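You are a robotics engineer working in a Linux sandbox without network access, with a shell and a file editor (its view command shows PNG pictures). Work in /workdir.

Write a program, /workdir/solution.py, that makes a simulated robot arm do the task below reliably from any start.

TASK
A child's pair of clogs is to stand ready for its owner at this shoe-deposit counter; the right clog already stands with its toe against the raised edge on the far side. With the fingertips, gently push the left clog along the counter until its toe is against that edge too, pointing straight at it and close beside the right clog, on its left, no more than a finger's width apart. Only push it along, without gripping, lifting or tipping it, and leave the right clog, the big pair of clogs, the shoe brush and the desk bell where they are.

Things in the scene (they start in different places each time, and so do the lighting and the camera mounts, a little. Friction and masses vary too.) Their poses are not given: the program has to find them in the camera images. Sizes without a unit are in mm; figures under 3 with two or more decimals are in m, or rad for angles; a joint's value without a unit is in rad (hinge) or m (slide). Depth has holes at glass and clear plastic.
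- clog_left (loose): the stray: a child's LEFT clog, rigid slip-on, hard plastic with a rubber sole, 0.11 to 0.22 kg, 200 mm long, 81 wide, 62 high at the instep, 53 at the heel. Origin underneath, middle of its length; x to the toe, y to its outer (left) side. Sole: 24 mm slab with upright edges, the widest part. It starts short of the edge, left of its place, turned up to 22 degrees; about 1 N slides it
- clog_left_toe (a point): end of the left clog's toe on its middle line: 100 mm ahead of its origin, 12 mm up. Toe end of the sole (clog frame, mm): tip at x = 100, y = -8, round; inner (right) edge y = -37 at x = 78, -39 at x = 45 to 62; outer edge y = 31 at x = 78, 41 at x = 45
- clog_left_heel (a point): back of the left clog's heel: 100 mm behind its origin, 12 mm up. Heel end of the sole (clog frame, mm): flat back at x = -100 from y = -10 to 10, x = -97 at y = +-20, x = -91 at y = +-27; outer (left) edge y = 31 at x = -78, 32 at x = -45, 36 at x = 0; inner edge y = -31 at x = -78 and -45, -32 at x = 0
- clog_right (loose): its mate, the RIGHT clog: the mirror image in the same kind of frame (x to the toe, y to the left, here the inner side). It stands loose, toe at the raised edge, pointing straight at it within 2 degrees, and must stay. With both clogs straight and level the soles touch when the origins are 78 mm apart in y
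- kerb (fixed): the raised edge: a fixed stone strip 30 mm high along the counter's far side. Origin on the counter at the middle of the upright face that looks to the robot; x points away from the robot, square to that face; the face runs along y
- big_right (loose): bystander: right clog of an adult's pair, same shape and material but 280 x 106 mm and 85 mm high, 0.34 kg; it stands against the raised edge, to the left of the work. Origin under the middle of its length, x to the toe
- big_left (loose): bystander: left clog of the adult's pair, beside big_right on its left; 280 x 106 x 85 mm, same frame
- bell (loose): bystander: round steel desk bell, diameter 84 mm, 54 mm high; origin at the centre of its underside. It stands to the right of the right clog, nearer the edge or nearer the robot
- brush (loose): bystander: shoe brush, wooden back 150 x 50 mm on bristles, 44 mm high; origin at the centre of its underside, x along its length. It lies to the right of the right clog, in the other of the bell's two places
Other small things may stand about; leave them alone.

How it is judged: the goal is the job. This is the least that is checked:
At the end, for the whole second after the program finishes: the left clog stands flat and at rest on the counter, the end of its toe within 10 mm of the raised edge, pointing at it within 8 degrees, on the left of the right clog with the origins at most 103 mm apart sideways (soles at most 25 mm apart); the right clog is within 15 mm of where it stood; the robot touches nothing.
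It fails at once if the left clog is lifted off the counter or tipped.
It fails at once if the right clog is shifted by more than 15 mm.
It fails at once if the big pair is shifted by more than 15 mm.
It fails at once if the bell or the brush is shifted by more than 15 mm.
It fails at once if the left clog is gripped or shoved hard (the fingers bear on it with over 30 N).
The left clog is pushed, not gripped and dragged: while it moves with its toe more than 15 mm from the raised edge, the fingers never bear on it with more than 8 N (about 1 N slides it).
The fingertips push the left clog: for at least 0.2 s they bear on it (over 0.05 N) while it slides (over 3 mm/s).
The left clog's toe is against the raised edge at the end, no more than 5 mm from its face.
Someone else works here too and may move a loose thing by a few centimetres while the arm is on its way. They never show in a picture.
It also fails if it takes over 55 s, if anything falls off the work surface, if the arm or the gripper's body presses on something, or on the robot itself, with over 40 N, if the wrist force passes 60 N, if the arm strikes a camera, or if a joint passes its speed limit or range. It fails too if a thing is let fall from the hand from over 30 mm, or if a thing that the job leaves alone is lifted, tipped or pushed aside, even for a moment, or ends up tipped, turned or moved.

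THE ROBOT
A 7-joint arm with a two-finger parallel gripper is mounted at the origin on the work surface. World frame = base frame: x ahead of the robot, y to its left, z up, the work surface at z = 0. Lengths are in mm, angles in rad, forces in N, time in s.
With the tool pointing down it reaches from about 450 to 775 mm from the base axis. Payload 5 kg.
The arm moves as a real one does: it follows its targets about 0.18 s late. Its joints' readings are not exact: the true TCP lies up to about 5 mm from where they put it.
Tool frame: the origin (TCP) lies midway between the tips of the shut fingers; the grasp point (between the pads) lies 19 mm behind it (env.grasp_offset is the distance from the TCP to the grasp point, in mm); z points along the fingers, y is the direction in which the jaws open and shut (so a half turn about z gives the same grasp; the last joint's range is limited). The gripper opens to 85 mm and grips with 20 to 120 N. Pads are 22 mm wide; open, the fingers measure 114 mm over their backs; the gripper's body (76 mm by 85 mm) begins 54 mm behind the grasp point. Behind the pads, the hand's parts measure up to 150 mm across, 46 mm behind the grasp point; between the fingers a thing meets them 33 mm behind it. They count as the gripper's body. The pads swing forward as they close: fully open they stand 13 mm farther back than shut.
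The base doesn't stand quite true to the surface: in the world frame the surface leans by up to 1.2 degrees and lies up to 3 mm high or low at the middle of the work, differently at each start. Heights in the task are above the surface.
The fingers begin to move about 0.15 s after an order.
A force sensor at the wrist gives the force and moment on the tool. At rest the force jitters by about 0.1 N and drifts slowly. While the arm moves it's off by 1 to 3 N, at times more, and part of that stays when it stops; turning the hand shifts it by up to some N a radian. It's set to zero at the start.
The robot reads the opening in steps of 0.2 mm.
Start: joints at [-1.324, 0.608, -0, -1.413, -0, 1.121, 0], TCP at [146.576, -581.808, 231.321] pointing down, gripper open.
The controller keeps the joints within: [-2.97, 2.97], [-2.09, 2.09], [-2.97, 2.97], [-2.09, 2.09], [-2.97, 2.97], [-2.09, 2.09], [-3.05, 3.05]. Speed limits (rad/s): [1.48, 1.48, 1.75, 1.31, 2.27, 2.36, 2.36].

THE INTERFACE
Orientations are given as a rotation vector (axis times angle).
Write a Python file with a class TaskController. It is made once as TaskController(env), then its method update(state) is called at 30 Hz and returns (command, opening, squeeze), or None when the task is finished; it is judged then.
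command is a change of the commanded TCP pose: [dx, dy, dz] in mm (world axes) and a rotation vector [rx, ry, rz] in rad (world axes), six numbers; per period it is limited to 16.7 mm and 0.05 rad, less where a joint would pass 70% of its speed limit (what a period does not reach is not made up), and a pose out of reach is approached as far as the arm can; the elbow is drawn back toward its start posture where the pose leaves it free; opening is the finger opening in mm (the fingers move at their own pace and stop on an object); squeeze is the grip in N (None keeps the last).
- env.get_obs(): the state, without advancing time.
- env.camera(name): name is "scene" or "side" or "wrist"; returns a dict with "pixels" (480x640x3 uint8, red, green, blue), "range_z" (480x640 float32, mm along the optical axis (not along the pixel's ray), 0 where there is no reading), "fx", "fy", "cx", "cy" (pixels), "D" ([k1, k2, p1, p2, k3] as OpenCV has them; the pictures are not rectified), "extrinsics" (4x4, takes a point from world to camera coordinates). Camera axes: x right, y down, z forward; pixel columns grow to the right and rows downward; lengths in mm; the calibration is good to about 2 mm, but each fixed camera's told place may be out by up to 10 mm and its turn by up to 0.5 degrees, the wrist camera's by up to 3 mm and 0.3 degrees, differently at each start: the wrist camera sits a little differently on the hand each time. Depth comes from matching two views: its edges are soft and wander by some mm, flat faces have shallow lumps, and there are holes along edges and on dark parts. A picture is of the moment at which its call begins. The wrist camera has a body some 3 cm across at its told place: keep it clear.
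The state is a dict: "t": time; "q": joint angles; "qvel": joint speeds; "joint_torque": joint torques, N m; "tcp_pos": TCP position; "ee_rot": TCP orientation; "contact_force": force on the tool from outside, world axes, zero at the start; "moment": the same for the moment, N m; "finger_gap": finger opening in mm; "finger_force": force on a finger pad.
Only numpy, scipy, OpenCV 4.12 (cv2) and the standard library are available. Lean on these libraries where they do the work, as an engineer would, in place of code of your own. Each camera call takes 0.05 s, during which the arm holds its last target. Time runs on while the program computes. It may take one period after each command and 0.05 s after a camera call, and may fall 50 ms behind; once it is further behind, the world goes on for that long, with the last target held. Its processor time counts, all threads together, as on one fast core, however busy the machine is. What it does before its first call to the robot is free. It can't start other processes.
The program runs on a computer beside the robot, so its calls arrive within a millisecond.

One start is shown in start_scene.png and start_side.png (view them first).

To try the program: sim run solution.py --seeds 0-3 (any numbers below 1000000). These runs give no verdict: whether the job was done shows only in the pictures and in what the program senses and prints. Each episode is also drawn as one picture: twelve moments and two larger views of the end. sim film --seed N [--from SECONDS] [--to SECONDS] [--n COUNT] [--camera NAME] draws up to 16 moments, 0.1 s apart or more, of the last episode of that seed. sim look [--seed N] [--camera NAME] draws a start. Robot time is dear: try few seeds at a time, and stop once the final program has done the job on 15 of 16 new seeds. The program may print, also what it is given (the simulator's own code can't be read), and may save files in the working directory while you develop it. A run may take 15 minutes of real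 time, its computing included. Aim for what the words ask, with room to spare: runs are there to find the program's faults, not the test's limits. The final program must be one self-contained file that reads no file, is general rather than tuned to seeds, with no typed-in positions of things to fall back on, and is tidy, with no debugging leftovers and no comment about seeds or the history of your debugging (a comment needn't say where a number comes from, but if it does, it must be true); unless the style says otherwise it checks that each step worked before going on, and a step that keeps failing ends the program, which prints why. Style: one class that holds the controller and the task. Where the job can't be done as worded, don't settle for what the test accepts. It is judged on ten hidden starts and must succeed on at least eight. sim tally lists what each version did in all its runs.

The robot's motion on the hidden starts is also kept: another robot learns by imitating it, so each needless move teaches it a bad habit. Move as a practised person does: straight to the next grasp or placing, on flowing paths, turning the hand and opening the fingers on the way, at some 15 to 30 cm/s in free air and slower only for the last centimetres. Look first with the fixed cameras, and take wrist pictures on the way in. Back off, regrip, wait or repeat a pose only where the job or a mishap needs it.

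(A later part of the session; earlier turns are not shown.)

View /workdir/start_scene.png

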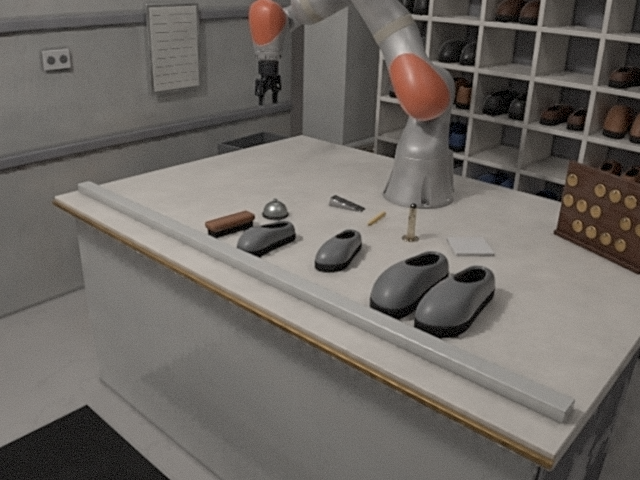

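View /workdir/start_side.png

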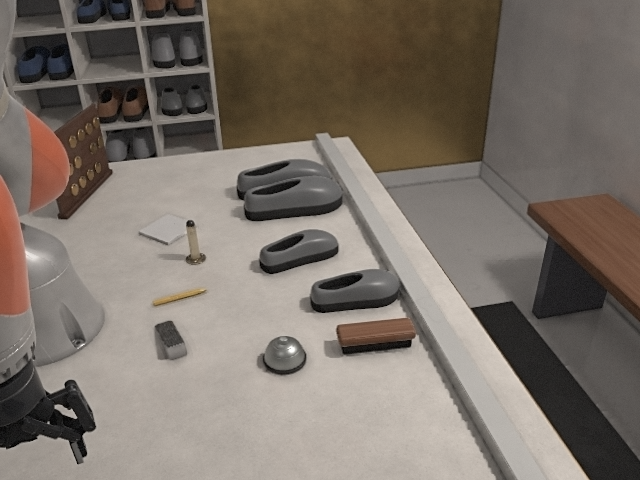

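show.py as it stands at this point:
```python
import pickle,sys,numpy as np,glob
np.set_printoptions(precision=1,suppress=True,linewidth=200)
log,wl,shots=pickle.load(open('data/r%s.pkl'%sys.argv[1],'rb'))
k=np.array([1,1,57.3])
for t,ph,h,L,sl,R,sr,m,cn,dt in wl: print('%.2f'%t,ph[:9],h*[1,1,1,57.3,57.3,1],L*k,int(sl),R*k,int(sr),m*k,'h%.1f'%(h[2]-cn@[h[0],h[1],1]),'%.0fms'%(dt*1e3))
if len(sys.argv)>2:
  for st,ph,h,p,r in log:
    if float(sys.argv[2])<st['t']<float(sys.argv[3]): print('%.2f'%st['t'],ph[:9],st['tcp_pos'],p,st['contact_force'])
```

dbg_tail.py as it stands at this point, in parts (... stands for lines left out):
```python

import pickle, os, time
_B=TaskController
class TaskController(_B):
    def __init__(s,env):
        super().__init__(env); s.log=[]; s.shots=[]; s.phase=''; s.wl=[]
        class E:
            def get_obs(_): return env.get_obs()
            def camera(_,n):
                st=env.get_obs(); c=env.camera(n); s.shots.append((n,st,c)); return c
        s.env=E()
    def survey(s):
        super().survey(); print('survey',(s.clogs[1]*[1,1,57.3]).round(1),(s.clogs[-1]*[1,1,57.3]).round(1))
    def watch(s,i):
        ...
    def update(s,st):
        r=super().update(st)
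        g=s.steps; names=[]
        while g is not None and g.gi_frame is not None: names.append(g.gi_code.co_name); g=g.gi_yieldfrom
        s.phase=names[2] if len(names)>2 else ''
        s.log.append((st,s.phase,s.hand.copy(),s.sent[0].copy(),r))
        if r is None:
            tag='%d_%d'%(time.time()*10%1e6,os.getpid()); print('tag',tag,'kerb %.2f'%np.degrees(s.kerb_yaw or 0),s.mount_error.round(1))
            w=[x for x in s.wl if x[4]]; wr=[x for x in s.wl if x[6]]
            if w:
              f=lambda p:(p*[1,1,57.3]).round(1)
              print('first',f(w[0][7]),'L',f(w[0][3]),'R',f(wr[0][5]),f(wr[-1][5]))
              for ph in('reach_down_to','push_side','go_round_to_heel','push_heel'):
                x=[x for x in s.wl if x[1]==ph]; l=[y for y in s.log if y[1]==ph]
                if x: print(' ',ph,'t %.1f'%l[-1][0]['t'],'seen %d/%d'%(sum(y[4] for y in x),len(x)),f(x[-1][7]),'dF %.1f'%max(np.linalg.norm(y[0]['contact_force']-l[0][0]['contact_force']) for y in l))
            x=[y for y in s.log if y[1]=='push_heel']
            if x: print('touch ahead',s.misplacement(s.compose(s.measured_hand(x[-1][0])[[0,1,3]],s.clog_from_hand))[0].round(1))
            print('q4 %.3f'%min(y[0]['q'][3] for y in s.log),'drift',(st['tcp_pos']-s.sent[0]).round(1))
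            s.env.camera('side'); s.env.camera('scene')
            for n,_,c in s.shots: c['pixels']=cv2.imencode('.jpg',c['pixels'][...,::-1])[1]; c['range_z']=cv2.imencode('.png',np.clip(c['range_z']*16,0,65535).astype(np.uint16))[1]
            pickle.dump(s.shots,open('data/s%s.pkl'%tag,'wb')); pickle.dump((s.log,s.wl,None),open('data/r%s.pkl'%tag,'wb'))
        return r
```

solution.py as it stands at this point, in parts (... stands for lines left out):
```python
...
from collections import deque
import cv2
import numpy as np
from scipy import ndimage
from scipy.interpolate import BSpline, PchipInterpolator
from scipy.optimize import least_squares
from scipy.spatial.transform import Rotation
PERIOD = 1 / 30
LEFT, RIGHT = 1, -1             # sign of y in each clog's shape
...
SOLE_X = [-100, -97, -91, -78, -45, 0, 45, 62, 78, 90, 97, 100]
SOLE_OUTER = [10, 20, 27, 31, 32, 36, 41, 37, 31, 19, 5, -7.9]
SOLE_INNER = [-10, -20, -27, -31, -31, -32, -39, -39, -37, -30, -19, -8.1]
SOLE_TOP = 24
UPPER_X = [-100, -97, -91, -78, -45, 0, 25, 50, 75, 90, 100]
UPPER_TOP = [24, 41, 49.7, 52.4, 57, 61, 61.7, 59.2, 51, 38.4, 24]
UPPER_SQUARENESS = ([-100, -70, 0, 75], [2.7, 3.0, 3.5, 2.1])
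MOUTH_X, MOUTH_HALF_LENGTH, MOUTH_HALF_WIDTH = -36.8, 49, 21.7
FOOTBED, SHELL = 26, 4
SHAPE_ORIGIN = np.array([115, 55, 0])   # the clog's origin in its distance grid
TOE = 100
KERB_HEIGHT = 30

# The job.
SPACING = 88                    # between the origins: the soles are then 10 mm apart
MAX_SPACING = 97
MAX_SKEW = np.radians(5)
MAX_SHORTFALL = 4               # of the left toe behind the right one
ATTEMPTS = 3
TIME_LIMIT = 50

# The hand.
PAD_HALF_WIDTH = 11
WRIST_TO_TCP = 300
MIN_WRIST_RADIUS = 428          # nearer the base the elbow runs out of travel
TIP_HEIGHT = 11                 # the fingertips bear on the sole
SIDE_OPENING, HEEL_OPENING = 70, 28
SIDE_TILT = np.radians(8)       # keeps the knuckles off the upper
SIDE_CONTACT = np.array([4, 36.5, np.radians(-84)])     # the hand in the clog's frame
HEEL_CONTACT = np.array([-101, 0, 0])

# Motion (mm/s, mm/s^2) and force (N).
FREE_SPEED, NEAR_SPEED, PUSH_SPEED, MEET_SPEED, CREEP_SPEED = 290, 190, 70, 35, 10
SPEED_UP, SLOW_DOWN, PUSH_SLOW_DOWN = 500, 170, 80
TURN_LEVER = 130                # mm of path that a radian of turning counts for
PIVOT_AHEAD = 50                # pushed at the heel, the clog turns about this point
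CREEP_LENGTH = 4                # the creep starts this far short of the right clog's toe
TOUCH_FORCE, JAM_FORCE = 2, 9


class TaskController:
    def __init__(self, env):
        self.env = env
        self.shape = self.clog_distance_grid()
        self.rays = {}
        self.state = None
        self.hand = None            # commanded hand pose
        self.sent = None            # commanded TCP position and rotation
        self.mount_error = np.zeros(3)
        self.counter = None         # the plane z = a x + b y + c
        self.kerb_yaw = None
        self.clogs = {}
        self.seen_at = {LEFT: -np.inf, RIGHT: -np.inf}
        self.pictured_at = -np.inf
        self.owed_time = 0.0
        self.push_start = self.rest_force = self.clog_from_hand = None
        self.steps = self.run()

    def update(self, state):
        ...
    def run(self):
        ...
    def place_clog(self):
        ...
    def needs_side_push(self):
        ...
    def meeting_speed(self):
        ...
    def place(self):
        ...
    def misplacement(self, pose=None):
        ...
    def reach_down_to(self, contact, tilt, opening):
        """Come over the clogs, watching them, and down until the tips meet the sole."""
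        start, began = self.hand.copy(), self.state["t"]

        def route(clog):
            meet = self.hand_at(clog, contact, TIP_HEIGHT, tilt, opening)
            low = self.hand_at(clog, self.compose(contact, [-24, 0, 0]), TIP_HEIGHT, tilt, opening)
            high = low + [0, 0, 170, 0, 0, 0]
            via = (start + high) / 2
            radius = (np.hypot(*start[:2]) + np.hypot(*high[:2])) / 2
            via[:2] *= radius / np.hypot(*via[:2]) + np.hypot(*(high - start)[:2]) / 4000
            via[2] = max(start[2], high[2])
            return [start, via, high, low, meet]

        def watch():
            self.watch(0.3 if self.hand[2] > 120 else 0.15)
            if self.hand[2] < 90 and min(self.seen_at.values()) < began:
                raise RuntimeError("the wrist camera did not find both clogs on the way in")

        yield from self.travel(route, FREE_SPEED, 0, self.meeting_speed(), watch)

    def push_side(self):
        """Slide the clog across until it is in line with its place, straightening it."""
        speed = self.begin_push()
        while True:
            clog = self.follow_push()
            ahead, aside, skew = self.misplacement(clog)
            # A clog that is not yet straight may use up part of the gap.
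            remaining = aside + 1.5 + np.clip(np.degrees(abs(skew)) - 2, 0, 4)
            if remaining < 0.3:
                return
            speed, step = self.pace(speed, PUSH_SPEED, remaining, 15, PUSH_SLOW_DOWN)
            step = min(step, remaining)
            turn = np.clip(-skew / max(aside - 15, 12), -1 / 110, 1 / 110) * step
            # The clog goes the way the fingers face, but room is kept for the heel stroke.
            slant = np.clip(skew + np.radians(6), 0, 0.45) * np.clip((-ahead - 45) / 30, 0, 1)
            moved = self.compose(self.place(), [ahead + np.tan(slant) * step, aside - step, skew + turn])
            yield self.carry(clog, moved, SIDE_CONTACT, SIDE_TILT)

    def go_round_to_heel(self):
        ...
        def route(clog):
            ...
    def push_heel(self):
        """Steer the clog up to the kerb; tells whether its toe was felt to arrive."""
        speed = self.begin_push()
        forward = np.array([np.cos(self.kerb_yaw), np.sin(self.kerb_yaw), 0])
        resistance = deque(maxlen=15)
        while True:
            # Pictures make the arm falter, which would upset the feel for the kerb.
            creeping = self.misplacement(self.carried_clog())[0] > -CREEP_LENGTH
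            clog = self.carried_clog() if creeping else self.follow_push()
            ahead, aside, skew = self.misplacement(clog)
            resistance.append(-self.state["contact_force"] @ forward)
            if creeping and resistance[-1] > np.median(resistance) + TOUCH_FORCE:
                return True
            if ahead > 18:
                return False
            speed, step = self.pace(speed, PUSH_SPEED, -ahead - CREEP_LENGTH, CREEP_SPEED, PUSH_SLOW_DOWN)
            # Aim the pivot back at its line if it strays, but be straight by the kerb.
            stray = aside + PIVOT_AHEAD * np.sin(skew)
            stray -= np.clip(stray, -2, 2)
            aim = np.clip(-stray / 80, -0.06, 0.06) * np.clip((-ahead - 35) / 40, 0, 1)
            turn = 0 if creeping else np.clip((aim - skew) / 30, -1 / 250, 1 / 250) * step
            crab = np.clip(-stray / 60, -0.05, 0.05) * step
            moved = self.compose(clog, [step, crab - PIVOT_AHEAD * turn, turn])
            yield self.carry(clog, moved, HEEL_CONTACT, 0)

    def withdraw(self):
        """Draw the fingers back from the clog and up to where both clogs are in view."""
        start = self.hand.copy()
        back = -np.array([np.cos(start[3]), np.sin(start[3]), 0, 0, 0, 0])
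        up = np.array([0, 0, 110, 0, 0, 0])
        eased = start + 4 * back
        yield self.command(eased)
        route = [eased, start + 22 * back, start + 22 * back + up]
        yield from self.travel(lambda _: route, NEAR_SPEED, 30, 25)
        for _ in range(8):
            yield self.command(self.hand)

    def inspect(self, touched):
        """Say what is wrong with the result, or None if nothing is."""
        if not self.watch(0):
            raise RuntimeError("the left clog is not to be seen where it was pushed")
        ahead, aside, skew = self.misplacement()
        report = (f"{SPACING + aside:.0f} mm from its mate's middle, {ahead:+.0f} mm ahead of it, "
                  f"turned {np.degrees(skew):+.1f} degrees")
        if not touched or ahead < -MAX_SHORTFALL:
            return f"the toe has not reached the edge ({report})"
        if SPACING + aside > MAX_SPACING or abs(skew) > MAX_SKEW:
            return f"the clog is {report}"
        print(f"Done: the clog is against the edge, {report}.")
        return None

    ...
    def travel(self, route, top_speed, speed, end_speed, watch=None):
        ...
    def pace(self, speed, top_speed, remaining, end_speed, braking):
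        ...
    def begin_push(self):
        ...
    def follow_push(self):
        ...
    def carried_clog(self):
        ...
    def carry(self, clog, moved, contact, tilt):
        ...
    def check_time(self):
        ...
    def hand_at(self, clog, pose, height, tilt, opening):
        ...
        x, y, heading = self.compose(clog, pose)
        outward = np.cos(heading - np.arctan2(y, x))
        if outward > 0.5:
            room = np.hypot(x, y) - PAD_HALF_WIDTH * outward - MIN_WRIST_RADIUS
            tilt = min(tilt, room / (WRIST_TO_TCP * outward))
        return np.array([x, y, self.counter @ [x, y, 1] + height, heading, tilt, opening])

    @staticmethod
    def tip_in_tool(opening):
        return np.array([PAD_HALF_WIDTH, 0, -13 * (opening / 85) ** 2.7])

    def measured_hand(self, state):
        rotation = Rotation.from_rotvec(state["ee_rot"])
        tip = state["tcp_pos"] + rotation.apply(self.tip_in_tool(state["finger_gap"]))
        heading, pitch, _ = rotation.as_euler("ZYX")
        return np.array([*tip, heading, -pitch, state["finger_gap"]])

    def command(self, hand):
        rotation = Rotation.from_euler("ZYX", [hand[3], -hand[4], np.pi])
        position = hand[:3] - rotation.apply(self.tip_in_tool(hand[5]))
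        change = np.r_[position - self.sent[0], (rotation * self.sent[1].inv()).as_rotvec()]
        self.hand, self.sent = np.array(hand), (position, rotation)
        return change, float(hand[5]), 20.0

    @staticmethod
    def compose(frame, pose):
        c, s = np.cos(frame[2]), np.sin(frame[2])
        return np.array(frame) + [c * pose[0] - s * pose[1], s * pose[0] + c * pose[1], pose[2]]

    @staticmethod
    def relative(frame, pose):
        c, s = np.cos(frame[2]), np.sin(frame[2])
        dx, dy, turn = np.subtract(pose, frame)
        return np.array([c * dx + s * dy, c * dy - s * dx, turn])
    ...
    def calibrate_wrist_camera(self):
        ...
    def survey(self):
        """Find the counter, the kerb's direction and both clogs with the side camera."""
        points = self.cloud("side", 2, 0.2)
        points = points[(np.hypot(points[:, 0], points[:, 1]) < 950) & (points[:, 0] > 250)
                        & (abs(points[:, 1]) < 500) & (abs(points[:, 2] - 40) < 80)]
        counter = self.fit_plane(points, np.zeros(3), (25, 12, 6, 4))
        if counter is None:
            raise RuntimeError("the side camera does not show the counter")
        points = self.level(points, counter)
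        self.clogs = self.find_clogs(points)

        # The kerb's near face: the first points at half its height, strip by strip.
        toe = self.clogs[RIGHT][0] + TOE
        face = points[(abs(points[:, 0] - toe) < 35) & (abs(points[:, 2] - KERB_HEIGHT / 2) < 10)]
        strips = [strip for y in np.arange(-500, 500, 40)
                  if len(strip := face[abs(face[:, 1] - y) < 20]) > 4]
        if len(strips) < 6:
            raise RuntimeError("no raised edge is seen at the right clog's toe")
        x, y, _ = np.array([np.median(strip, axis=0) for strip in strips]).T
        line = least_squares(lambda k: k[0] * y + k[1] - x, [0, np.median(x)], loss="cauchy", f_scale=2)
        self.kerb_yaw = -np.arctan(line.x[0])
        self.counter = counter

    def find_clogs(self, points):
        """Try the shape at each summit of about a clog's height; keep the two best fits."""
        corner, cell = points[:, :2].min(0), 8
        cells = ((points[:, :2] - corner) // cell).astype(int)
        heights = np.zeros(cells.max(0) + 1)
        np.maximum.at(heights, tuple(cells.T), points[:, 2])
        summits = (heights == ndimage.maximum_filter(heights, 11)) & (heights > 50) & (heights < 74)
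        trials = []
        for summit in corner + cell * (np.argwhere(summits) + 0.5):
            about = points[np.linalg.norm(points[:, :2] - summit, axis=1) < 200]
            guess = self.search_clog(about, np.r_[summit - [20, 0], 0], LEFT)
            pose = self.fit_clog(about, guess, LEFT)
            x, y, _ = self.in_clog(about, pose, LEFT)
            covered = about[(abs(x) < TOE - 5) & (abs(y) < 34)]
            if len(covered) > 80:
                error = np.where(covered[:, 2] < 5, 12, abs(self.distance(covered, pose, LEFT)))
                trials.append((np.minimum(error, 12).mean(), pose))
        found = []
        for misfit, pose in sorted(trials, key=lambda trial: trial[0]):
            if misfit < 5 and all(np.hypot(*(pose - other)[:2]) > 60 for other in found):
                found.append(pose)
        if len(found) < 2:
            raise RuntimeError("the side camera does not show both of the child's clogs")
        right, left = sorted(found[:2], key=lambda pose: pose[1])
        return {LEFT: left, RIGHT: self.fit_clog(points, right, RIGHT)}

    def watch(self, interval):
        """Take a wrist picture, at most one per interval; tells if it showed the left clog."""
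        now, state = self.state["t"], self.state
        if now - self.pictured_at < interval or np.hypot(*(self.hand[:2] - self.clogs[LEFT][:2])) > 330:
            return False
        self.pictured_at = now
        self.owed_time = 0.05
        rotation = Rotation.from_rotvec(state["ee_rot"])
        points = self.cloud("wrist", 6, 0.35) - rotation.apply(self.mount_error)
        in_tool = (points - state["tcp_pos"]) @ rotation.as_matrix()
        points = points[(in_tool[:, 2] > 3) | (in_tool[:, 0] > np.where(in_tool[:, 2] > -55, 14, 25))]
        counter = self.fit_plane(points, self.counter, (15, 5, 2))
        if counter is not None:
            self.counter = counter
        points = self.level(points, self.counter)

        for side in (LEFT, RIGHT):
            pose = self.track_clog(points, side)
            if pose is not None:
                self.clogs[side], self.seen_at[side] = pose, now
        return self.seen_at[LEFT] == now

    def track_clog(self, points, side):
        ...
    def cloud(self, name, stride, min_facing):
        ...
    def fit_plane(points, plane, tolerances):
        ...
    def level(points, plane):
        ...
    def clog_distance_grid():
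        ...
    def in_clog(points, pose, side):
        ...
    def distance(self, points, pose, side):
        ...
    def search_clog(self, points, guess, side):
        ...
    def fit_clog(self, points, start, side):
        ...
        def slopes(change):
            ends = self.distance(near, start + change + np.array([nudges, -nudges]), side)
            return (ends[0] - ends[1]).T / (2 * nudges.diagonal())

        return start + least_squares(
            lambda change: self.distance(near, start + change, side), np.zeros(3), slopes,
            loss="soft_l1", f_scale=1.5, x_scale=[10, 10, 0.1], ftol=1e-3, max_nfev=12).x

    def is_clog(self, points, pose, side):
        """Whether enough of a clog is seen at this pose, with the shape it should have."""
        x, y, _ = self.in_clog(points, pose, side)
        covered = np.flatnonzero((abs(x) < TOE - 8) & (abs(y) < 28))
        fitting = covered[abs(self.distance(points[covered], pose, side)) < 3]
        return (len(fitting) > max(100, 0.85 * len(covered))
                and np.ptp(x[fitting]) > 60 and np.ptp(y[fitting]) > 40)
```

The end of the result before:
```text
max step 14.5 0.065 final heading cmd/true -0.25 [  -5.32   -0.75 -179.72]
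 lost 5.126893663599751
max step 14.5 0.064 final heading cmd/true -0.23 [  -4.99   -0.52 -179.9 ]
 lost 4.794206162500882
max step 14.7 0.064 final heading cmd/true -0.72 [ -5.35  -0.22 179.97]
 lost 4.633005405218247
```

```bash
cd /workdir; cat > rep.py <<'E'
import pickle,sys,numpy as np,cv2,solution as S
np.set_printoptions(precision=1,suppress=True,linewidth=200)
class Env:
    def camera(s,n): return s.c
e=Env(); c=S.TaskController(e); k=np.array([1,1,57.3])
for tag in sys.argv[1:]:
    shots=pickle.load(open('data/s%s.pkl'%tag,'rb')); c.rays={}; print(tag); c.pictured_at=-9
    log,wl,_=pickle.load(open('data/r%s.pkl'%tag,'rb'))
    for i,(n,st,d) in enumerate(shots[:-2]):
        d['range_z']=cv2.imdecode(d['range_z'],-1).astype(np.float32)/16; e.c=d; c.state=st; c.hand=c.measured_hand(st)
        if i==0: c.calibrate_wrist_camera(); continue
        if i==1: c.survey(); continue
        tr=c.track_clog; out=[]
        def t2(P,side):
            r=S.TaskController.track_clog(c,P,side)
            if r is not None:
                x,y,z=c.in_clog(P,r,side); m=(abs(x)<92)&(abs(y)<45)&(z>8); out.append((side,r*k,int(m.sum()),np.r_[x[m].min(),x[m].max(),y[m].min(),y[m].max()].round()))
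            if side<0:
                f=P[(abs(P[:,0]-c.clogs[-1][0]-100)<25)&(abs(P[:,2]-15)<8)&(abs(P[:,1]-c.clogs[-1][1])>45)&(abs(P[:,1]-c.clogs[-1][1])<150)]
                if len(f)>5: out.append(('kerb',len(f),np.median(f[:,0]).round(1)))
            return r
        c.track_clog=t2; c.watch(0)
        if c.hand[2]>100: print(round(st['t'],1),*[' '.join(map(str,o))+' |' for o in out])
E
python3 rep.py 169566_7556 169221_7554 169114_7553 169208_7555
```

```text
169566_7556
2.0
2.4 -1 [ 640.5 -113.1   -1.1] 466 [-91.  70. -23.  41.] | kerb 27 740.6 |
2.7 -1 [ 637.5 -112.4   -0.4] 528 [-91.  88. -24.  39.] | kerb 34 740.0 |
3.0 1 [520.2  49.1  15.6] 489 [-92.  81. -39.  26.] | -1 [ 637.2 -112.2   -0.4] 577 [-92.  82. -29.  31.] | kerb 17 740.0 |
3.3 1 [514.9  48.3  13.1] 665 [-89.  87. -34.  29.] |
3.5 1 [514.1  47.7  12.1] 844 [-89.  87. -30.  33.] |
3.7 1 [514.4  47.6  11.9] 1150 [-90.  86. -29.  34.] |
12.3 1 [642.4 -33.8  -5.3] 331 [-91. -20. -25.  28.] | -1 [ 639.3 -109.8   -0.7] 402 [-91. -23. -26.  27.] |
169221_7554
1.7
2.0 -1 [ 637.  -221.6   -0.5] 394 [-92.  45. -25.  37.] |
2.4 -1 [ 634.8 -217.2    0.9] 513 [-92.  73. -24.  37.] |
2.7 1 [521.3 -33.3   9.8] 460 [-91.  83. -40.  26.] | -1 [ 634.8 -217.2    0.5] 438 [-92.  82. -31.  27.] |
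3.0 1 [516.9 -34.6   8.8] 653 [-91.  85. -34.  29.] |
3.2 1 [515.3 -34.7   6.7] 833 [-87.  86. -31.  33.] |
3.4 1 [515.4 -34.7   6.5] 1150 [-89.  88. -30.  35.] |
12.2 1 [ 637.1 -136.9   -5. ] 321 [-90. -22. -25.  27.] | -1 [ 635.6 -211.8    5. ] 421 [-92. -24. -29.  27.] |
169114_7553
2.3
2.6 -1 [652.1 -70.1   0.6] 537 [-92.  85. -24.  38.] | kerb 51 753.0 |
2.9 -1 [649.9 -66.5   1.6] 577 [-92.  84. -25.  39.] | kerb 39 752.6 |
3.2 1 [572.1 104.2  24.4] 490 [-90.  83. -35.  25.] | -1 [650.1 -67.1   0.7] 471 [-91.  74. -32.  27.] | kerb 54 752.1 |
3.6 1 [570.3 105.3  23.9] 713 [-90.  85. -33.  29.] | kerb 17 751.7 |
3.8 1 [569.8 105.1  24. ] 826 [-89.  85. -31.  33.] |
3.9 1 [569.5 104.6  23.4] 1195 [-90.  89. -29.  35.] |
12.1 1 [654.   14.   -7.1] 391 [-92. -20. -24.  27.] | -1 [651.  -66.8   1.3] 436 [-92. -23. -31.  25.] |
169208_7555
1.9
2.2 -1 [ 649.9 -172.3    1.1] 388 [-91.  46. -24.  41.] |
2.5 -1 [ 647.7 -171.8    2.1] 543 [-92.  76. -24.  37.] |
2.8 1 [545.8   0.1  24.8] 467 [-91.  80. -37.  26.] | -1 [ 648.2 -171.5    2. ] 398 [-92.  65. -30.  27.] | kerb 15 748.0 |
3.1 1 [543.5  -0.7  22.7] 709 [-90.  84. -33.  29.] |
3.3 1 [542.8  -1.2  22.1] 872 [-90.  86. -31.  32.] |
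3.5 1 [542.8  -1.5  22.1] 1260 [-89.  86. -29.  35.] |
11.6 1 [649.7 -90.2  -6.1] 386 [-90. -21. -24.  27.] | -1 [ 647.9 -168.6    2.1] 364 [-92. -25. -27.  27.] |
```

```bash
cd /workdir; python3 - <<'E'
s=open('solution.py').read()
def rep(a,b):
    global s
    assert s.count(a)==1,a
    s=s.replace(a,b)
def cut(a,b,new):
    global s
    i=s.index(a); j=s.index(b,i); s=s[:i]+new+s[j:]
cut("    def command","    @staticmethod\n    def compose",'''    def command(self, hand):
        """A step toward a hand pose; what exceeds one period's limit is sent later."""
        rotation = Rotation.from_euler("ZYX", [hand[3], -hand[4], np.pi])
        shift = hand[:3] - rotation.apply(self.tip_in_tool(hand[5])) - self.sent[0]
        turn = (rotation * self.sent[1].inv()).as_rotvec()
        excess = max(1, np.linalg.norm(shift) / MAX_SHIFT, np.linalg.norm(turn) / MAX_TURN)
        shift, turn = shift / excess, turn / excess
        self.hand = np.array(hand)
        self.sent = self.sent[0] + shift, Rotation.from_rotvec(turn) * self.sent[1]
        return np.r_[shift, turn], float(hand[5]), 20.0

''')
rep("TURN_LEVER = 130 ","MAX_SHIFT, MAX_TURN = 15, 0.042     # per period\nTURN_LEVER = 150 ")
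rep("CREEP_LENGTH = 4 ","CREEP_LENGTH = 2 ")
rep("        for side in (LEFT, RIGHT):\n            pose = self.track","        # From low down too little of the right clog is in view.\n        for side in (LEFT, RIGHT) if self.hand[2] > 90 else (LEFT,):\n            pose = self.track")
cut("    def withdraw","    def inspect",'''    def withdraw(self):
        """Draw the fingers back from the clog and up to where both clogs are in view."""
        start = self.hand.copy()

        def beside(ahead, aside, up, tilt):
            x, y, heading = self.compose(start[[0, 1, 3]], [ahead, aside, 0])
            return np.array([x, y, start[2] + up, heading, start[4] + tilt, start[5]])

        route = [beside(-4, 0, 0, 0), beside(-20, 0, 0, 0), beside(-14, 0, 70, 0), beside(0, -25, 125, 0.2)]
        yield self.command(route[0])
        yield from self.travel(lambda _: route, NEAR_SPEED, 30, 40)
        for _ in range(6):
            yield self.command(self.hand)

''')
open('solution.py','w').write(s)
d=open('dbg_tail.py').read()
d=d.replace("(st['tcp_pos']-s.sent[0]).round(1))","(st['tcp_pos']-s.sent[0]).round(1),np.degrees((Rotation.from_rotvec(st['ee_rot'])*s.sent[1].inv()).as_rotvec()).round(1))")
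open('dbg_tail.py','w').write(d)
E
cat solution.py dbg_tail.py > dbg.py; sim run dbg.py --seeds 2-5
```

```text
seed 2: ran (14.07 s, 0.3 s of it while the program computed)
  peaks (forces smoothed over 0.04 s; joint_speed as a share of its limit): {'wrist_N': 6.6, 'joint_speed': 0.47}
  printed:
    survey [530.4  55.5  14.1] [ 652.3 -108.7   -1.2]
    Done: the clog is against the edge, 87 mm from its mate's middle, +2 mm ahead of it, turned -0.9 degrees.
    tag 171363_18607 kerb -0.04 [-1.7  0.1  0. ]
    first [-118.7   73.1   15.4] L [518.9  49.   15.3] R [ 641.4 -115.8   -1.1] [ 640.  -111.5    0.7]
      reach_down_to t 4.5 seen 8/11 [-122.9   71.2   11.9] dF 3.9
      push_side t 5.8 seen 7/7 [-109.3    7.8    0.6] dF 1.8
      go_round_to_heel t 7.9 seen 8/9 [-103.3    2.4    0.7] dF 2.2
      push_heel t 10.9 seen 10/10 [-9.1  1.8  0. ] dF 2.9
    touch ahead 6.1
    q4 -2.045 drift [-0.3  0.5 -1.1] [-0.   0.2 -0. ]
seed 3: ran (13.77 s, 0.3 s of it while the program computed)
  peaks (forces smoothed over 0.04 s; joint_speed as a share of its limit): {'wrist_N': 4.68, 'joint_speed': 0.46}
  printed:
    survey [526.8 -28.    8.1] [ 643.7 -215.4    0.7]
    Done: the clog is against the edge, 88 mm from its mate's middle, +2 mm ahead of it, turned -0.2 degrees.
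    tag 171011_18609 kerb -0.07 [ 0.7 -0.1  0. ]
    first [-113.9   95.3   10.4] L [521.2 -33.7  10.3] R [ 6.357e+02 -2.213e+02 -4.000e-01] [ 635.4 -216.     1.9]
      reach_down_to t 4.2 seen 8/11 [-119.9   93.4    6.3] dF 3.7
      push_side t 5.8 seen 9/9 [-1.062e+02  6.000e+00  1.000e-01] dF 2.3
      go_round_to_heel t 7.9 seen 7/9 [-102.5    2.7    1.1] dF 2.2
      push_heel t 10.6 seen 10/10 [-10.7   1.1  -0.5] dF 1.4
    touch ahead 5.0
    q4 -2.041 drift [-0.3  0.5 -1.1] [-0.   0.2 -0. ]
seed 4: ran (13.84 s, 0.19 s of it while the program computed)
  peaks (forces smoothed over 0.04 s; joint_speed as a share of its limit): {'wrist_N': 5.31, 'joint_speed': 0.44}
  printed:
    survey [537.2  74.7  28. ] [ 6.534e+02 -1.156e+02  6.000e-01]
    Done: the clog is against the edge, 90 mm from its mate's middle, +3 mm ahead of it, turned -0.5 degrees.
    tag 171055_18610 kerb 0.07 [0.8 0.1 0. ]
    first [-119.    99.    28.5] L [539.7  77.   28.6] R [ 6.606e+02 -1.136e+02  6.000e-01] [ 660.1 -109.9    2. ]
      reach_down_to t 4.5 seen 8/11 [-120.5   98.9   27.3] dF 4.1
      push_side t 6.2 seen 9/9 [-89.6   6.6   0.5] dF 2.9
      go_round_to_heel t 8.3 seen 7/9 [-88.2   3.7   1.8] dF 3.5
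      push_heel t 10.7 seen 9/9 [-8.4  3.   0.4] dF 1.4
    touch ahead 4.4
    q4 -2.017 drift [-0.3  0.5 -1.1] [0.  0.2 0. ]
seed 5: ran (13.22 s, 0.16 s of it while the program computed)
  peaks (forces smoothed over 0.04 s; joint_speed as a share of its limit): {'wrist_N': 6.87, 'joint_speed': 0.44}
  printed:
    survey [527.7 -80.1  19.2] [ 654.6 -229.5    0.9]
    Done: the clog is against the edge, 89 mm from its mate's middle, +3 mm ahead of it, turned -0.7 degrees.
    tag 170997_18612 kerb 0.29 [2.6 0.5 0. ]
    first [-118.7   64.    19.4] L [534.8 -79.3  19.7] R [ 654.2 -230.7   -1.4] [ 6.565e+02 -2.267e+02 -1.000e-01]
      reach_down_to t 4.0 seen 9/11 [-125.5   58.2   15.6] dF 3.9
      push_side t 5.1 seen 6/6 [-113.8    9.2    1.2] dF 2.9
      go_round_to_heel t 7.2 seen 7/9 [-109.7    2.6    1.8] dF 4.1
      push_heel t 10.2 seen 11/11 [-7.1  2.  -0.2] dF 2.3
    touch ahead 4.9
    q4 -2.029 drift [-0.3  0.4 -1.1] [ 0.   0.2 -0. ]
seed 2 drawn, picture: /workdir/pics/film_19_2.png
seed 3 drawn, picture: /workdir/pics/film_19_3.png
seed 4 drawn, picture: /workdir/pics/film_19_4.png
seed 5 drawn, picture: /workdir/pics/film_19_5.png
4 run
```

View /workdir/pics/film_19_4.png

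```bash
cd /workdir; python3 show.py 171363_18607 10.3 11.2; sim film --seed 4 --from 3.6 --to 11.2 --n 16 --camera side
```

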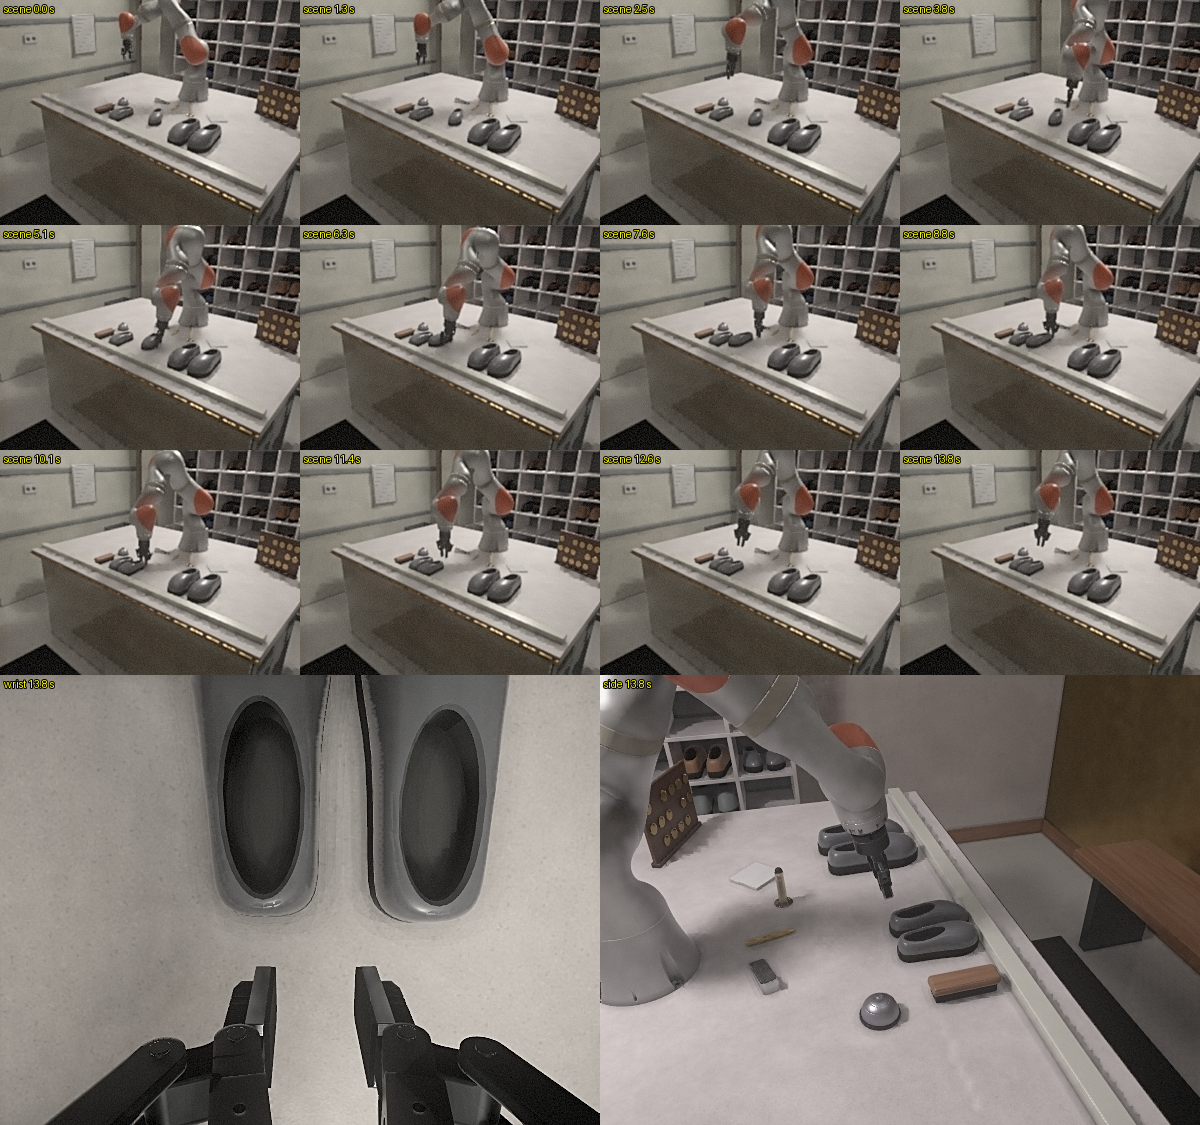

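```text
2.09 reach_dow [ 473.2 -314.   232.5  -72.7    4.2   77.2] [530.4  55.5  14.1] 0 [ 652.3 -108.7   -1.2] 0 [-122.    76.1   14.1] h241.4 23ms
2.41 reach_dow [ 509.4 -232.5  224.2  -72.1    5.1   75.4] [530.4  55.5  14.1] 0 [ 641.4 -115.8   -1.1] 1 [-111.2   83.2   14.1] h232.0 31ms
2.73 reach_dow [ 523.2 -142.8  213.4  -71.5    5.9   73.8] [530.4  55.5  14.1] 0 [ 637.4 -112.7    0.3] 1 [-107.2   80.2   14.1] h219.8 41ms
3.04 reach_dow [522.3 -52.4 198.2 -70.9   6.6  72.4] [518.9  49.   15.3] 1 [ 637.4 -112.2   -0.6] 1 [-118.7   73.1   15.4] h203.4 59ms
3.36 reach_dow [513.1  31.1 172.4 -69.8   7.3  71. ] [515.5  48.6  13.2] 1 [ 637.4 -112.2   -0.6] 0 [-122.1   72.7   13.3] h176.5 44ms
3.58 reach_dow [507.2  74.7 147.1 -69.6   7.7  70.4] [514.4  47.8  12.1] 1 [ 637.4 -112.2   -0.6] 0 [-123.1   72.    12.1] h150.7 48ms
3.76 reach_dow [504.7  99.7 117.2 -70.4   7.9  70. ] [514.3  47.6  11.8] 1 [ 637.4 -112.2   -0.6] 0 [-123.2   71.8   11.8] h120.4 30ms
3.94 reach_dow [503.9 106.3  84.  -71.3   8.   70. ] [514.4  47.6  11.7] 1 [ 637.4 -112.2   -0.6] 0 [-123.2   71.7   11.7] h87.1 38ms
4.09 reach_dow [504.  105.7  59.4 -71.8   8.   70. ] [514.6  47.3  11.9] 1 [ 637.4 -112.2   -0.6] 0 [-122.9   71.4   11.9] h62.6 28ms
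4.28 reach_dow [505.2 102.3  35.3 -72.1   8.   70. ] [514.4  47.1  11.9] 1 [ 637.4 -112.2   -0.6] 0 [-123.1   71.3   12. ] h38.5 24ms
4.46 reach_dow [507.2  95.9  17.7 -72.1   8.   70. ] [514.6  47.   11.9] 1 [ 637.4 -112.2   -0.6] 0 [-122.9   71.2   11.9] h20.9 29ms
4.64 push_side [509.7  87.4   9.3 -72.1   8.   70. ] [514.7  46.8  12.1] 1 [ 637.4 -112.2   -0.6] 0 [-122.8   70.9   12.1] h12.8 68ms
4.83 push_side [513.4  78.5   7.7 -73.4   8.   70. ] [516.6  40.1  10.6] 1 [ 637.4 -112.2   -0.6] 0 [-121.    64.3   10.7] h11.3 58ms
5.01 push_side [518.5  66.3   7.2 -75.9   8.   70. ] [520.   27.9   8.3] 1 [ 637.4 -112.2   -0.6] 0 [-117.5   52.1    8.3] h11.1 34ms
5.19 push_side [523.3  53.6   7.  -78.6   8.   70. ] [523.   15.1   5.6] 1 [ 637.4 -112.2   -0.6] 0 [-114.5   39.3    5.6] h11.0 54ms
5.34 push_side [526.8  43.    6.8 -81.    8.   70. ] [525.1   4.6   3.3] 1 [ 637.4 -112.2   -0.6] 0 [-112.4   28.7    3.3] h10.9 41ms
5.53 push_side [529.8  31.4   6.7 -82.9   8.   70. ] [527.   -7.1   1.5] 1 [ 637.4 -112.2   -0.6] 0 [-110.5   17.     1.5] h11.1 62ms
5.71 push_side [531.5  22.    6.6 -83.7   8.   70. ] [528.2 -16.4   0.5] 1 [ 637.4 -112.2   -0.6] 0 [-109.3    7.8    0.6] h11.1 47ms
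5.96 go_round_ [532.1  15.1   6.7 -84.    8.   70. ] [528.3 -23.4  -0. ] 1 [ 637.4 -112.2   -0.6] 0 [-109.2    0.7    0. ] h11.3 48ms
6.21 go_round_ [520.2  24.9  11.  -81.4   7.2  67.1] [528.  -23.3  -0.2] 1 [ 637.4 -112.2   -0.6] 0 [-109.5    0.9   -0.2] h15.2 47ms
6.46 go_round_ [488.6  34.   14.8 -72.2   4.4  54.1] [528.9 -23.2  -0.3] 1 [ 637.4 -112.2   -0.6] 0 [-108.6    1.    -0.2] h18.7 47ms
6.71 go_round_ [456.9  34.3  16.3 -60.4   1.3  39.8] [530.2 -23.1   0.3] 1 [ 637.4 -112.2   -0.6] 0 [-107.3    1.1    0.3] h20.0 49ms
6.96 go_round_ [433.1  27.7  16.5 -46.5  -1.4  30.8] [529.9 -23.1   0.2] 1 [ 637.4 -112.2   -0.6] 0 [-107.6    1.     0.2] h20.2 24ms
7.21 go_round_ [418.9  16.   15.5 -32.2  -3.5  28.1] [530.3 -22.1   1. ] 1 [ 637.4 -112.2   -0.6] 0 [-107.2    2.     1.1] h19.2 31ms
7.46 go_round_ [409.9   1.6  13.7 -17.9  -5.3  28.1] [531.1 -21.8   1.1] 1 [ 637.4 -112.2   -0.6] 0 [-106.4    2.3    1.1] h17.5 31ms
7.71 go_round_ [407.9 -15.2  10.1  -4.1  -5.8  28.1] [531.1 -21.8   1.1] 0 [ 637.4 -112.2   -0.6] 0 [-106.4    2.3    1.1] h14.1 70ms
7.96 go_round_ [421.9 -23.    7.1   0.6  -3.1  28.1] [534.2 -21.8   0.6] 1 [ 637.4 -112.2   -0.6] 0 [-103.3    2.4    0.7] h11.3 30ms
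8.14 push_heel [430.4 -23.4   6.8   0.9  -1.5  28.1] [533.3 -21.9   0.5] 1 [ 637.4 -112.2   -0.6] 0 [-104.2    2.3    0.6] h11.0 46ms
8.29 push_heel [439.6 -22.3   6.8   0.5  -0.4  28.1] [543.  -22.7  -0.7] 1 [ 637.4 -112.2   -0.6] 0 [-94.5   1.5  -0.7] h11.0 44ms
8.44 push_heel [449.7 -21.4   6.7   0.1  -0.1  28.1] [552.5 -21.9  -0.5] 1 [ 637.4 -112.2   -0.6] 0 [-85.    2.3  -0.5] h11.0 49ms
8.62 push_heel [462.5 -21.8   6.7   0.2  -0.   28.1] [565.8 -22.9  -1.3] 1 [ 637.4 -112.2   -0.6] 0 [-71.7   1.3  -1.3] h11.0 46ms
8.78 push_heel [473.2 -22.2   6.7   0.3  -0.   28.1] [574.7 -22.    0.3] 1 [ 637.4 -112.2   -0.6] 0 [-62.8   2.2   0.3] h10.9 45ms
8.93 push_heel [483.5 -22.9   6.6   0.5  -0.   28.1] [586.4 -22.7   0.1] 1 [ 637.4 -112.2   -0.6] 0 [-51.1   1.5   0.1] h11.0 52ms
9.11 push_heel [496.3 -23.    6.6   0.5  -0.   28.1] [600.4 -22.8   0. ] 1 [ 637.4 -112.2   -0.6] 0 [-37.1   1.4   0. ] h10.9 57ms
9.26 push_heel [506.8 -22.9   6.6   0.5  -0.   28.1] [607.7 -22.9  -0.1] 1 [ 637.4 -112.2   -0.6] 0 [-29.8   1.3  -0.1] h11.0 46ms
9.41 push_heel [515.6 -22.9   6.6   0.5  -0.   28.1] [617.2 -22.9  -0.3] 1 [ 637.4 -112.2   -0.6] 0 [-20.3   1.3  -0.3] h11.0 41ms
9.59 push_heel [524.3 -22.9   6.6   0.5  -0.   28.1] [628.4 -22.5  -0. ] 1 [ 637.4 -112.2   -0.6] 0 [-9.1  1.8  0. ] h11.0 56ms
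12.38 withdraw [545.1 -47.5 130.4   0.5  11.2  28.1] [642.6 -24.   -0.9] 1 [ 640.  -111.5    0.7] 1 [ 2.5 -0.5 -0.9] h135.3 65ms
10.31 push_heel [526.  -23.1   5.9] [528.1 -23.1   5.9] [-0.5  0.8 -0.3]
10.34 push_heel [526.4 -23.1   5.9] [528.5 -23.1   5.9] [-0.6  0.8 -0.1]
10.38 push_heel [526.7 -23.1   5.9] [528.8 -23.1   5.9] [-0.8  0.8 -0.1]
10.41 push_heel [527.  -23.1   5.9] [529.1 -23.1   5.9] [-0.6  0.9 -0.2]
10.44 push_heel [527.4 -23.1   5.9] [529.5 -23.1   5.9] [-0.5  0.8 -0.2]
10.47 push_heel [527.7 -23.1   5.9] [529.8 -23.1   5.9] [-0.7  0.8 -0.4]
10.51 push_heel [528.  -23.1   5.9] [530.1 -23.1   5.9] [-0.6  0.9 -0.2]
10.54 push_heel [528.4 -23.1   5.9] [530.5 -23.1   5.9] [-0.6  0.9 -0.3]
10.57 push_heel [528.7 -23.1   5.9] [530.8 -23.1   5.9] [-0.6  0.9 -0.3]
10.61 push_heel [529.  -23.1   5.9] [531.1 -23.1   5.9] [-0.5  0.7 -0.3]
10.64 push_heel [529.4 -23.1   5.9] [531.5 -23.1   5.9] [-0.5  0.9 -0.3]
10.68 push_heel [529.7 -23.1   5.9] [531.8 -23.1   5.9] [-0.4  1.  -0.3]
10.71 push_heel [530.  -23.1   5.9] [532.1 -23.1   5.9] [-0.3  1.1 -0.3]
10.74 push_heel [530.4 -23.1   5.9] [532.5 -23.1   5.9] [-0.5  1.  -0.3]
10.78 push_heel [530.7 -23.1   5.9] [532.8 -23.1   5.9] [-0.5  1.  -0.2]
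10.81 push_heel [531.  -23.1   5.9] [533.1 -23.1   5.9] [-0.5  0.9 -0.3]
10.84 push_heel [531.4 -23.1   5.9] [533.5 -23.1   5.9] [-0.6  0.7 -0.3]
10.88 push_heel [531.7 -23.1   5.9] [533.8 -23.1   5.9] [-0.7  0.8 -0.2]
10.91 push_heel [532.  -23.1   5.9] [534.1 -23.1   5.9] [-1.4  0.7 -0.3]
10.94 withdraw [532.2 -23.1   5.9] [530.1 -23.1   5.9] [-4.5  1.   0.5]
10.97 withdraw [532.3 -23.1   5.8] [528.6 -23.1   6. ] [-6.7  1.1  2.3]
11.01 withdraw [532.4 -23.1   5.8] [526.5 -23.2   6.4] [-7.3  1.1  3.5]
11.04 withdraw [532.1 -23.1   5.8] [524.1 -23.2   7.5] [-2.4  0.9  1.4]
11.07 withdraw [531.6 -23.1   5.8] [521.7 -23.2   9.7] [0.9 0.8 0.2]
11.11 withdraw [530.7 -23.1   6. ] [519.6 -23.2  12.8] [ 0.3  1.  -0. ]
11.14 withdraw [529.2 -23.1   6.3] [518.2 -23.2  16.9] [ 0.3  1.  -0.8]
11.18 withdraw [527.5 -23.1   6.9] [517.2 -23.2  21.7] [ 0.1  1.  -1. ]
picture: /workdir/pics/part_0_4.png
```

View /workdir/pics/part_0_4.png

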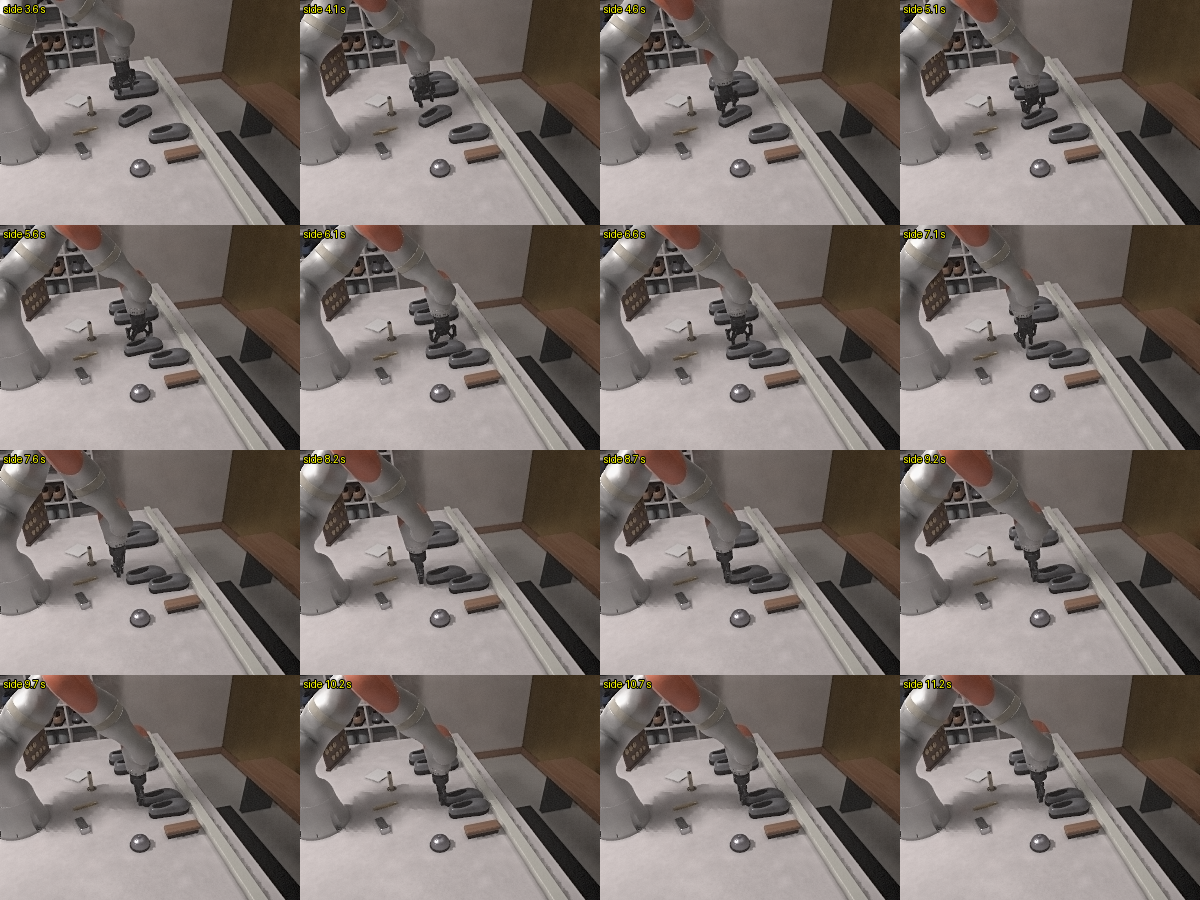

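```bash
cd /workdir; python3 - <<'E'
s=open('solution.py').read()
def rep(a,b):
    global s
    assert s.count(a)==1,a
    s=s.replace(a,b)
def cut(a,b,new):
    global s
    i=s.index(a); j=s.index(b,i); s=s[:i]+new+s[j:]
cut("        def watch():","        yield from self.travel(route, FREE",'''        def watch():
            if self.hand[2] < 90 and min(self.seen_at.values()) < began:
                raise RuntimeError("the wrist camera did not find both clogs on the way in")
            if self.hand[2] < 35 and self.rechecked_at is None:
                self.recheck_right_clog()
            else:
                self.watch(0.3 if self.hand[2] > 120 else 0.15)

''')
s=s.replace("self.rechecked_at is None","self.first_sight is not None")
cut("            # The clog goes the way","            moved = self.compose(self.place()",'''            # The clog goes the way the fingers face; more forward if its heel would be
            # too near the base to reach, less if little room is left for the heel stroke.
            facing = skew + SIDE_CONTACT[2] + np.pi / 2
            too_near = MIN_HEEL_RADIUS - np.hypot(*self.compose(clog, HEEL_CONTACT)[:2])
            slant = np.clip(np.arctan2(too_near, remaining + 10), facing, facing + 0.25)
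            slant = np.clip(slant, 0, 0.5) * np.clip((-ahead - 45) / 30, 0, 1)
''')
cut("            if creeping and resistance[-1]","            speed, step = self.pace(speed, PUSH_SPEED, -ahead",'''            steady = self.state["t"] - self.pictured_at > 0.25
            if resistance[-1] - np.median(resistance) > (TOUCH_FORCE if steady else BUMP_FORCE):
                return True
            if ahead > 20:
                return False
            if aside < TOUCHING - SPACING - 4:
                raise RuntimeError("the clog is running into its mate")
''')
rep("TOUCH_FORCE, JAM_FORCE = 2, 9","TOUCH_FORCE, BUMP_FORCE, JAM_FORCE = 2, 6, 9")
rep("SPACING = 88                    # between the origins: the soles are then 10 mm apart\nMAX_SPACING = 97","TOUCHING = 78                   # distance between the origins when the soles touch\nSPACING = TOUCHING + 10\nMAX_SPACING = TOUCHING + 18")
rep("MAX_SHORTFALL = 4 ","MAX_SHORTFALL = 2 ")
rep("TIP_HEIGHT = 11 ","MIN_HEEL_RADIUS = 455           # from here on the heel is pushed with an upright hand\nTIP_HEIGHT = 11 ")
rep("        self.clogs = {}\n","        self.clogs = {}\n        self.first_sight = None     # the counter and the clogs as the side camera saw them\n")
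rep("        self.counter = counter\n\n    def find_clogs","        self.counter, self.first_sight = counter, (counter, dict(self.clogs))\n\n    def find_clogs")
cut("            x, y, _ = self.in_clog(about, pose, LEFT)","        found = []","            trials.append((self.misfit(about, pose, LEFT), pose))\n")
rep("    def watch(self, interval):",'''    def recheck_right_clog(self):
        """Catch a move of the right clog made since the wrist camera passed over it."""
        (counter, first), self.first_sight = self.first_sight, None
        points = self.cloud("side", 2, 0.2)
        self.owed_time = 0.05
        points = self.level(points[np.linalg.norm(points[:, :2] - first[RIGHT][:2], axis=1) < 170], counter)
        pose = self.fit_clog(points, self.search_clog(points, first[RIGHT], RIGHT), RIGHT)
        if self.misfit(points, pose, RIGHT) > 0.75 * self.misfit(points, first[RIGHT], RIGHT):
            return
        # The left clog, known to both cameras, tells whether the move is already counted.
        expected = pose + self.clogs[LEFT] - first[LEFT]
        choices = self.clogs[RIGHT], self.clogs[RIGHT] + pose - first[RIGHT]
        self.clogs[RIGHT] = min(choices, key=lambda choice: np.hypot(*(choice - expected)[:2]))

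    def watch(self, interval):''')
rep("    def is_clog(",'''    def misfit(self, points, pose, side):
        """Mean capped distance from a clog's surface of the points over its footprint."""
        x, y, _ = self.in_clog(points, pose, side)
        covered = points[(abs(x) < TOE - 5) & (abs(y) < 34)]
        if len(covered) < 80:
            return 12
        return np.where(covered[:, 2] < 5, 12, abs(self.distance(covered, pose, side))).clip(max=12).mean()

    def is_clog(''')
open('solution.py','w').write(s)
d=open('dbg_tail.py').read()
d=d.replace("    def survey(s):","""    def recheck_right_clog(s):
        c,f=s.first_sight; m=[]; s.misfit=lambda *a:(m.append(_B.misfit(s,*a)),m[-1])[1]; b=s.clogs[-1].copy()
        super().recheck_right_clog(); print('recheck',np.round(m,1),(s.clogs[-1]-b).round(1))
    def survey(s):""").replace("import pickle, os, time","import pickle, os, time\nnp.set_printoptions(suppress=True)")
open('dbg_tail.py','w').write(d)
E
# fault A: left clog seems 35 mm / 10 deg elsewhere until the hand is 110 mm up (as if moved late)
cat > fA.py <<'E'
_C=TaskController
class TaskController(_C):
    OFF=np.array([22,-28,-.17])
    def watch(s,i):
        if not hasattr(s,'fake'): s.fake=True; s.clogs[1]=s.clogs[1]+s.OFF
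        if s.fake and s.hand[2]<110: s.fake=False
        if s.fake: s.clogs[1]=s.clogs[1]-s.OFF
        r=super().watch(i)
        if s.fake: s.clogs[1]=s.clogs[1]+s.OFF
        return r
E
# fault B: right clog seems 25 mm further left in every early view (as if moved right after the pass); fault C: only the wrist is wrong -> retry
cat > fB.py <<'E'
_C=TaskController
class TaskController(_C):
    def recheck_right_clog(s):
        o=np.array([0,25,0.]); s.clogs[-1]=s.clogs[-1]+o; s.first_sight[1][-1]=s.first_sight[1][-1]+o; super().recheck_right_clog()
E
cat > fC.py <<'E'
_C=TaskController
class TaskController(_C):
    def recheck_right_clog(s):
        super().recheck_right_clog(); s.clogs[-1]=s.clogs[-1]+[0,22,0]
E
i=6; for f in A B C; do cat solution.py dbg_tail.py f$f.py > dbg$f.py; sim run dbg$f.py --seeds $i; i=$((i+1)); done
```

```text
seed 6: ran (14.38 s, 0.13 s of it while the program computed)
  peaks (forces smoothed over 0.04 s; joint_speed as a share of its limit): {'wrist_N': 6.19, 'joint_speed': 0.44}
  printed:
    survey [549.4 153.   -5. ] [652.8 -27.3   0.6]
    recheck [2.8 2.9] [0. 0. 0.]
    Done: the clog is against the edge, 88 mm from its mate's middle, +2 mm ahead of it, turned -0.8 degrees.
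    tag 172785_30956 kerb 0.11 [0.4 0.4 0. ]
    first [-103.4   91.5   -3.8] L [543.3 149.1  -3.7] R [651.9 -34.8  -2.4] [647.6 -31.2   0.9]
      reach_down_to t 5.1 seen 10/12 [-108.7   89.4   -6.2] dF 3.8
      push_side t 6.7 seen 8/8 [-100.6    7.    -0.1] dF 2.1
      go_round_to_heel t 8.8 seen 7/9 [-97.4   1.6   0.6] dF 3.8
      push_heel t 11.3 seen 10/10 [-9.  -0.   0.1] dF 1.4
    touch ahead 4.3
    q4 -2.033 drift [-0.3  0.5 -1.1] [-0.   0.2 -0. ]
seed 6 drawn, picture: /workdir/pics/film_20_6.png
1 run
seed 7: ran (13.82 s, 0.33 s of it while the program computed)
  peaks (forces smoothed over 0.04 s; joint_speed as a share of its limit): {'wrist_N': 4.71, 'joint_speed': 0.45}
  printed:
    survey [577.   19.8   2.7] [ 646.7 -171.    -0.4]
    recheck [2.5 6.2] [ -0.8 -24.9   0. ]
    Done: the clog is against the edge, 89 mm from its mate's middle, +3 mm ahead of it, turned -0.5 degrees.
    tag 173281_1102 kerb 0.31 [ 0.2 -1.4  0. ]
    first [-68.1 102.    1.3] L [580.1  15.7   1.6] R [ 652.  -174.6   -0.7] [ 650.2 -174.9   -0.8]
      reach_down_to t 4.6 seen 9/11 [-65.4  99.1   0.9] dF 3.7
      push_side t 6.3 seen 9/9 [-59.1   9.4  -0.2] dF 2.7
      go_round_to_heel t 8.4 seen 8/9 [-57.1   2.2   0.7] dF 2.7
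      push_heel t 10.7 seen 7/7 [-5.9  1.7 -0.2] dF 1.7
    touch ahead 6.5
    q4 -1.942 drift [-0.3  0.5 -1.1] [-0.   0.2 -0. ]
seed 7 drawn, picture: /workdir/pics/film_21_7.png
1 run
seed 8: ran (20.45 s, 0.37 s of it while the program computed)
  peaks (forces smoothed over 0.04 s; joint_speed as a share of its limit): {'wrist_N': 7.25, 'joint_speed': 0.53}
  printed:
    survey [542.8  81.8   2.8] [641.9 -69.6   0. ]
    recheck [3.4 2.9] [0. 0. 0.]
    Not yet in place: the clog is 105 mm from its mate's middle, +3 mm ahead of it, turned -0.4 degrees.
    Done: the clog is against the edge, 88 mm from its mate's middle, +5 mm ahead of it, turned -0.5 degrees.
    tag 174778_3521 kerb -0.05 [ 0.1 -1.4  0. ]
    first [-95.4  61.4   3.1] L [543.8  94.    3. ] R [640.6 -56.5  -0.9] [639.9 -53.8  -0.3]
      reach_down_to t 14.1 seen 19/22 [-0.2 16.5 -0.4] dF 4.7
      push_side t 14.6 seen 7/7 [0.1 4.7 0.1] dF 2.3
      go_round_to_heel t 16.9 seen 14/18 [ 3.4 -0.4 -0.1] dF 4.2
      push_heel t 17.2 seen 9/9 [-8.8 -2.1 -0.1] dF 1.6
    touch ahead 7.0
    q4 -2.032 drift [ 0.2  0.4 -1.2] [ 0.   0.2 -0.1]
seed 8 drawn, picture: /workdir/pics/film_22_8.png
1 run
```

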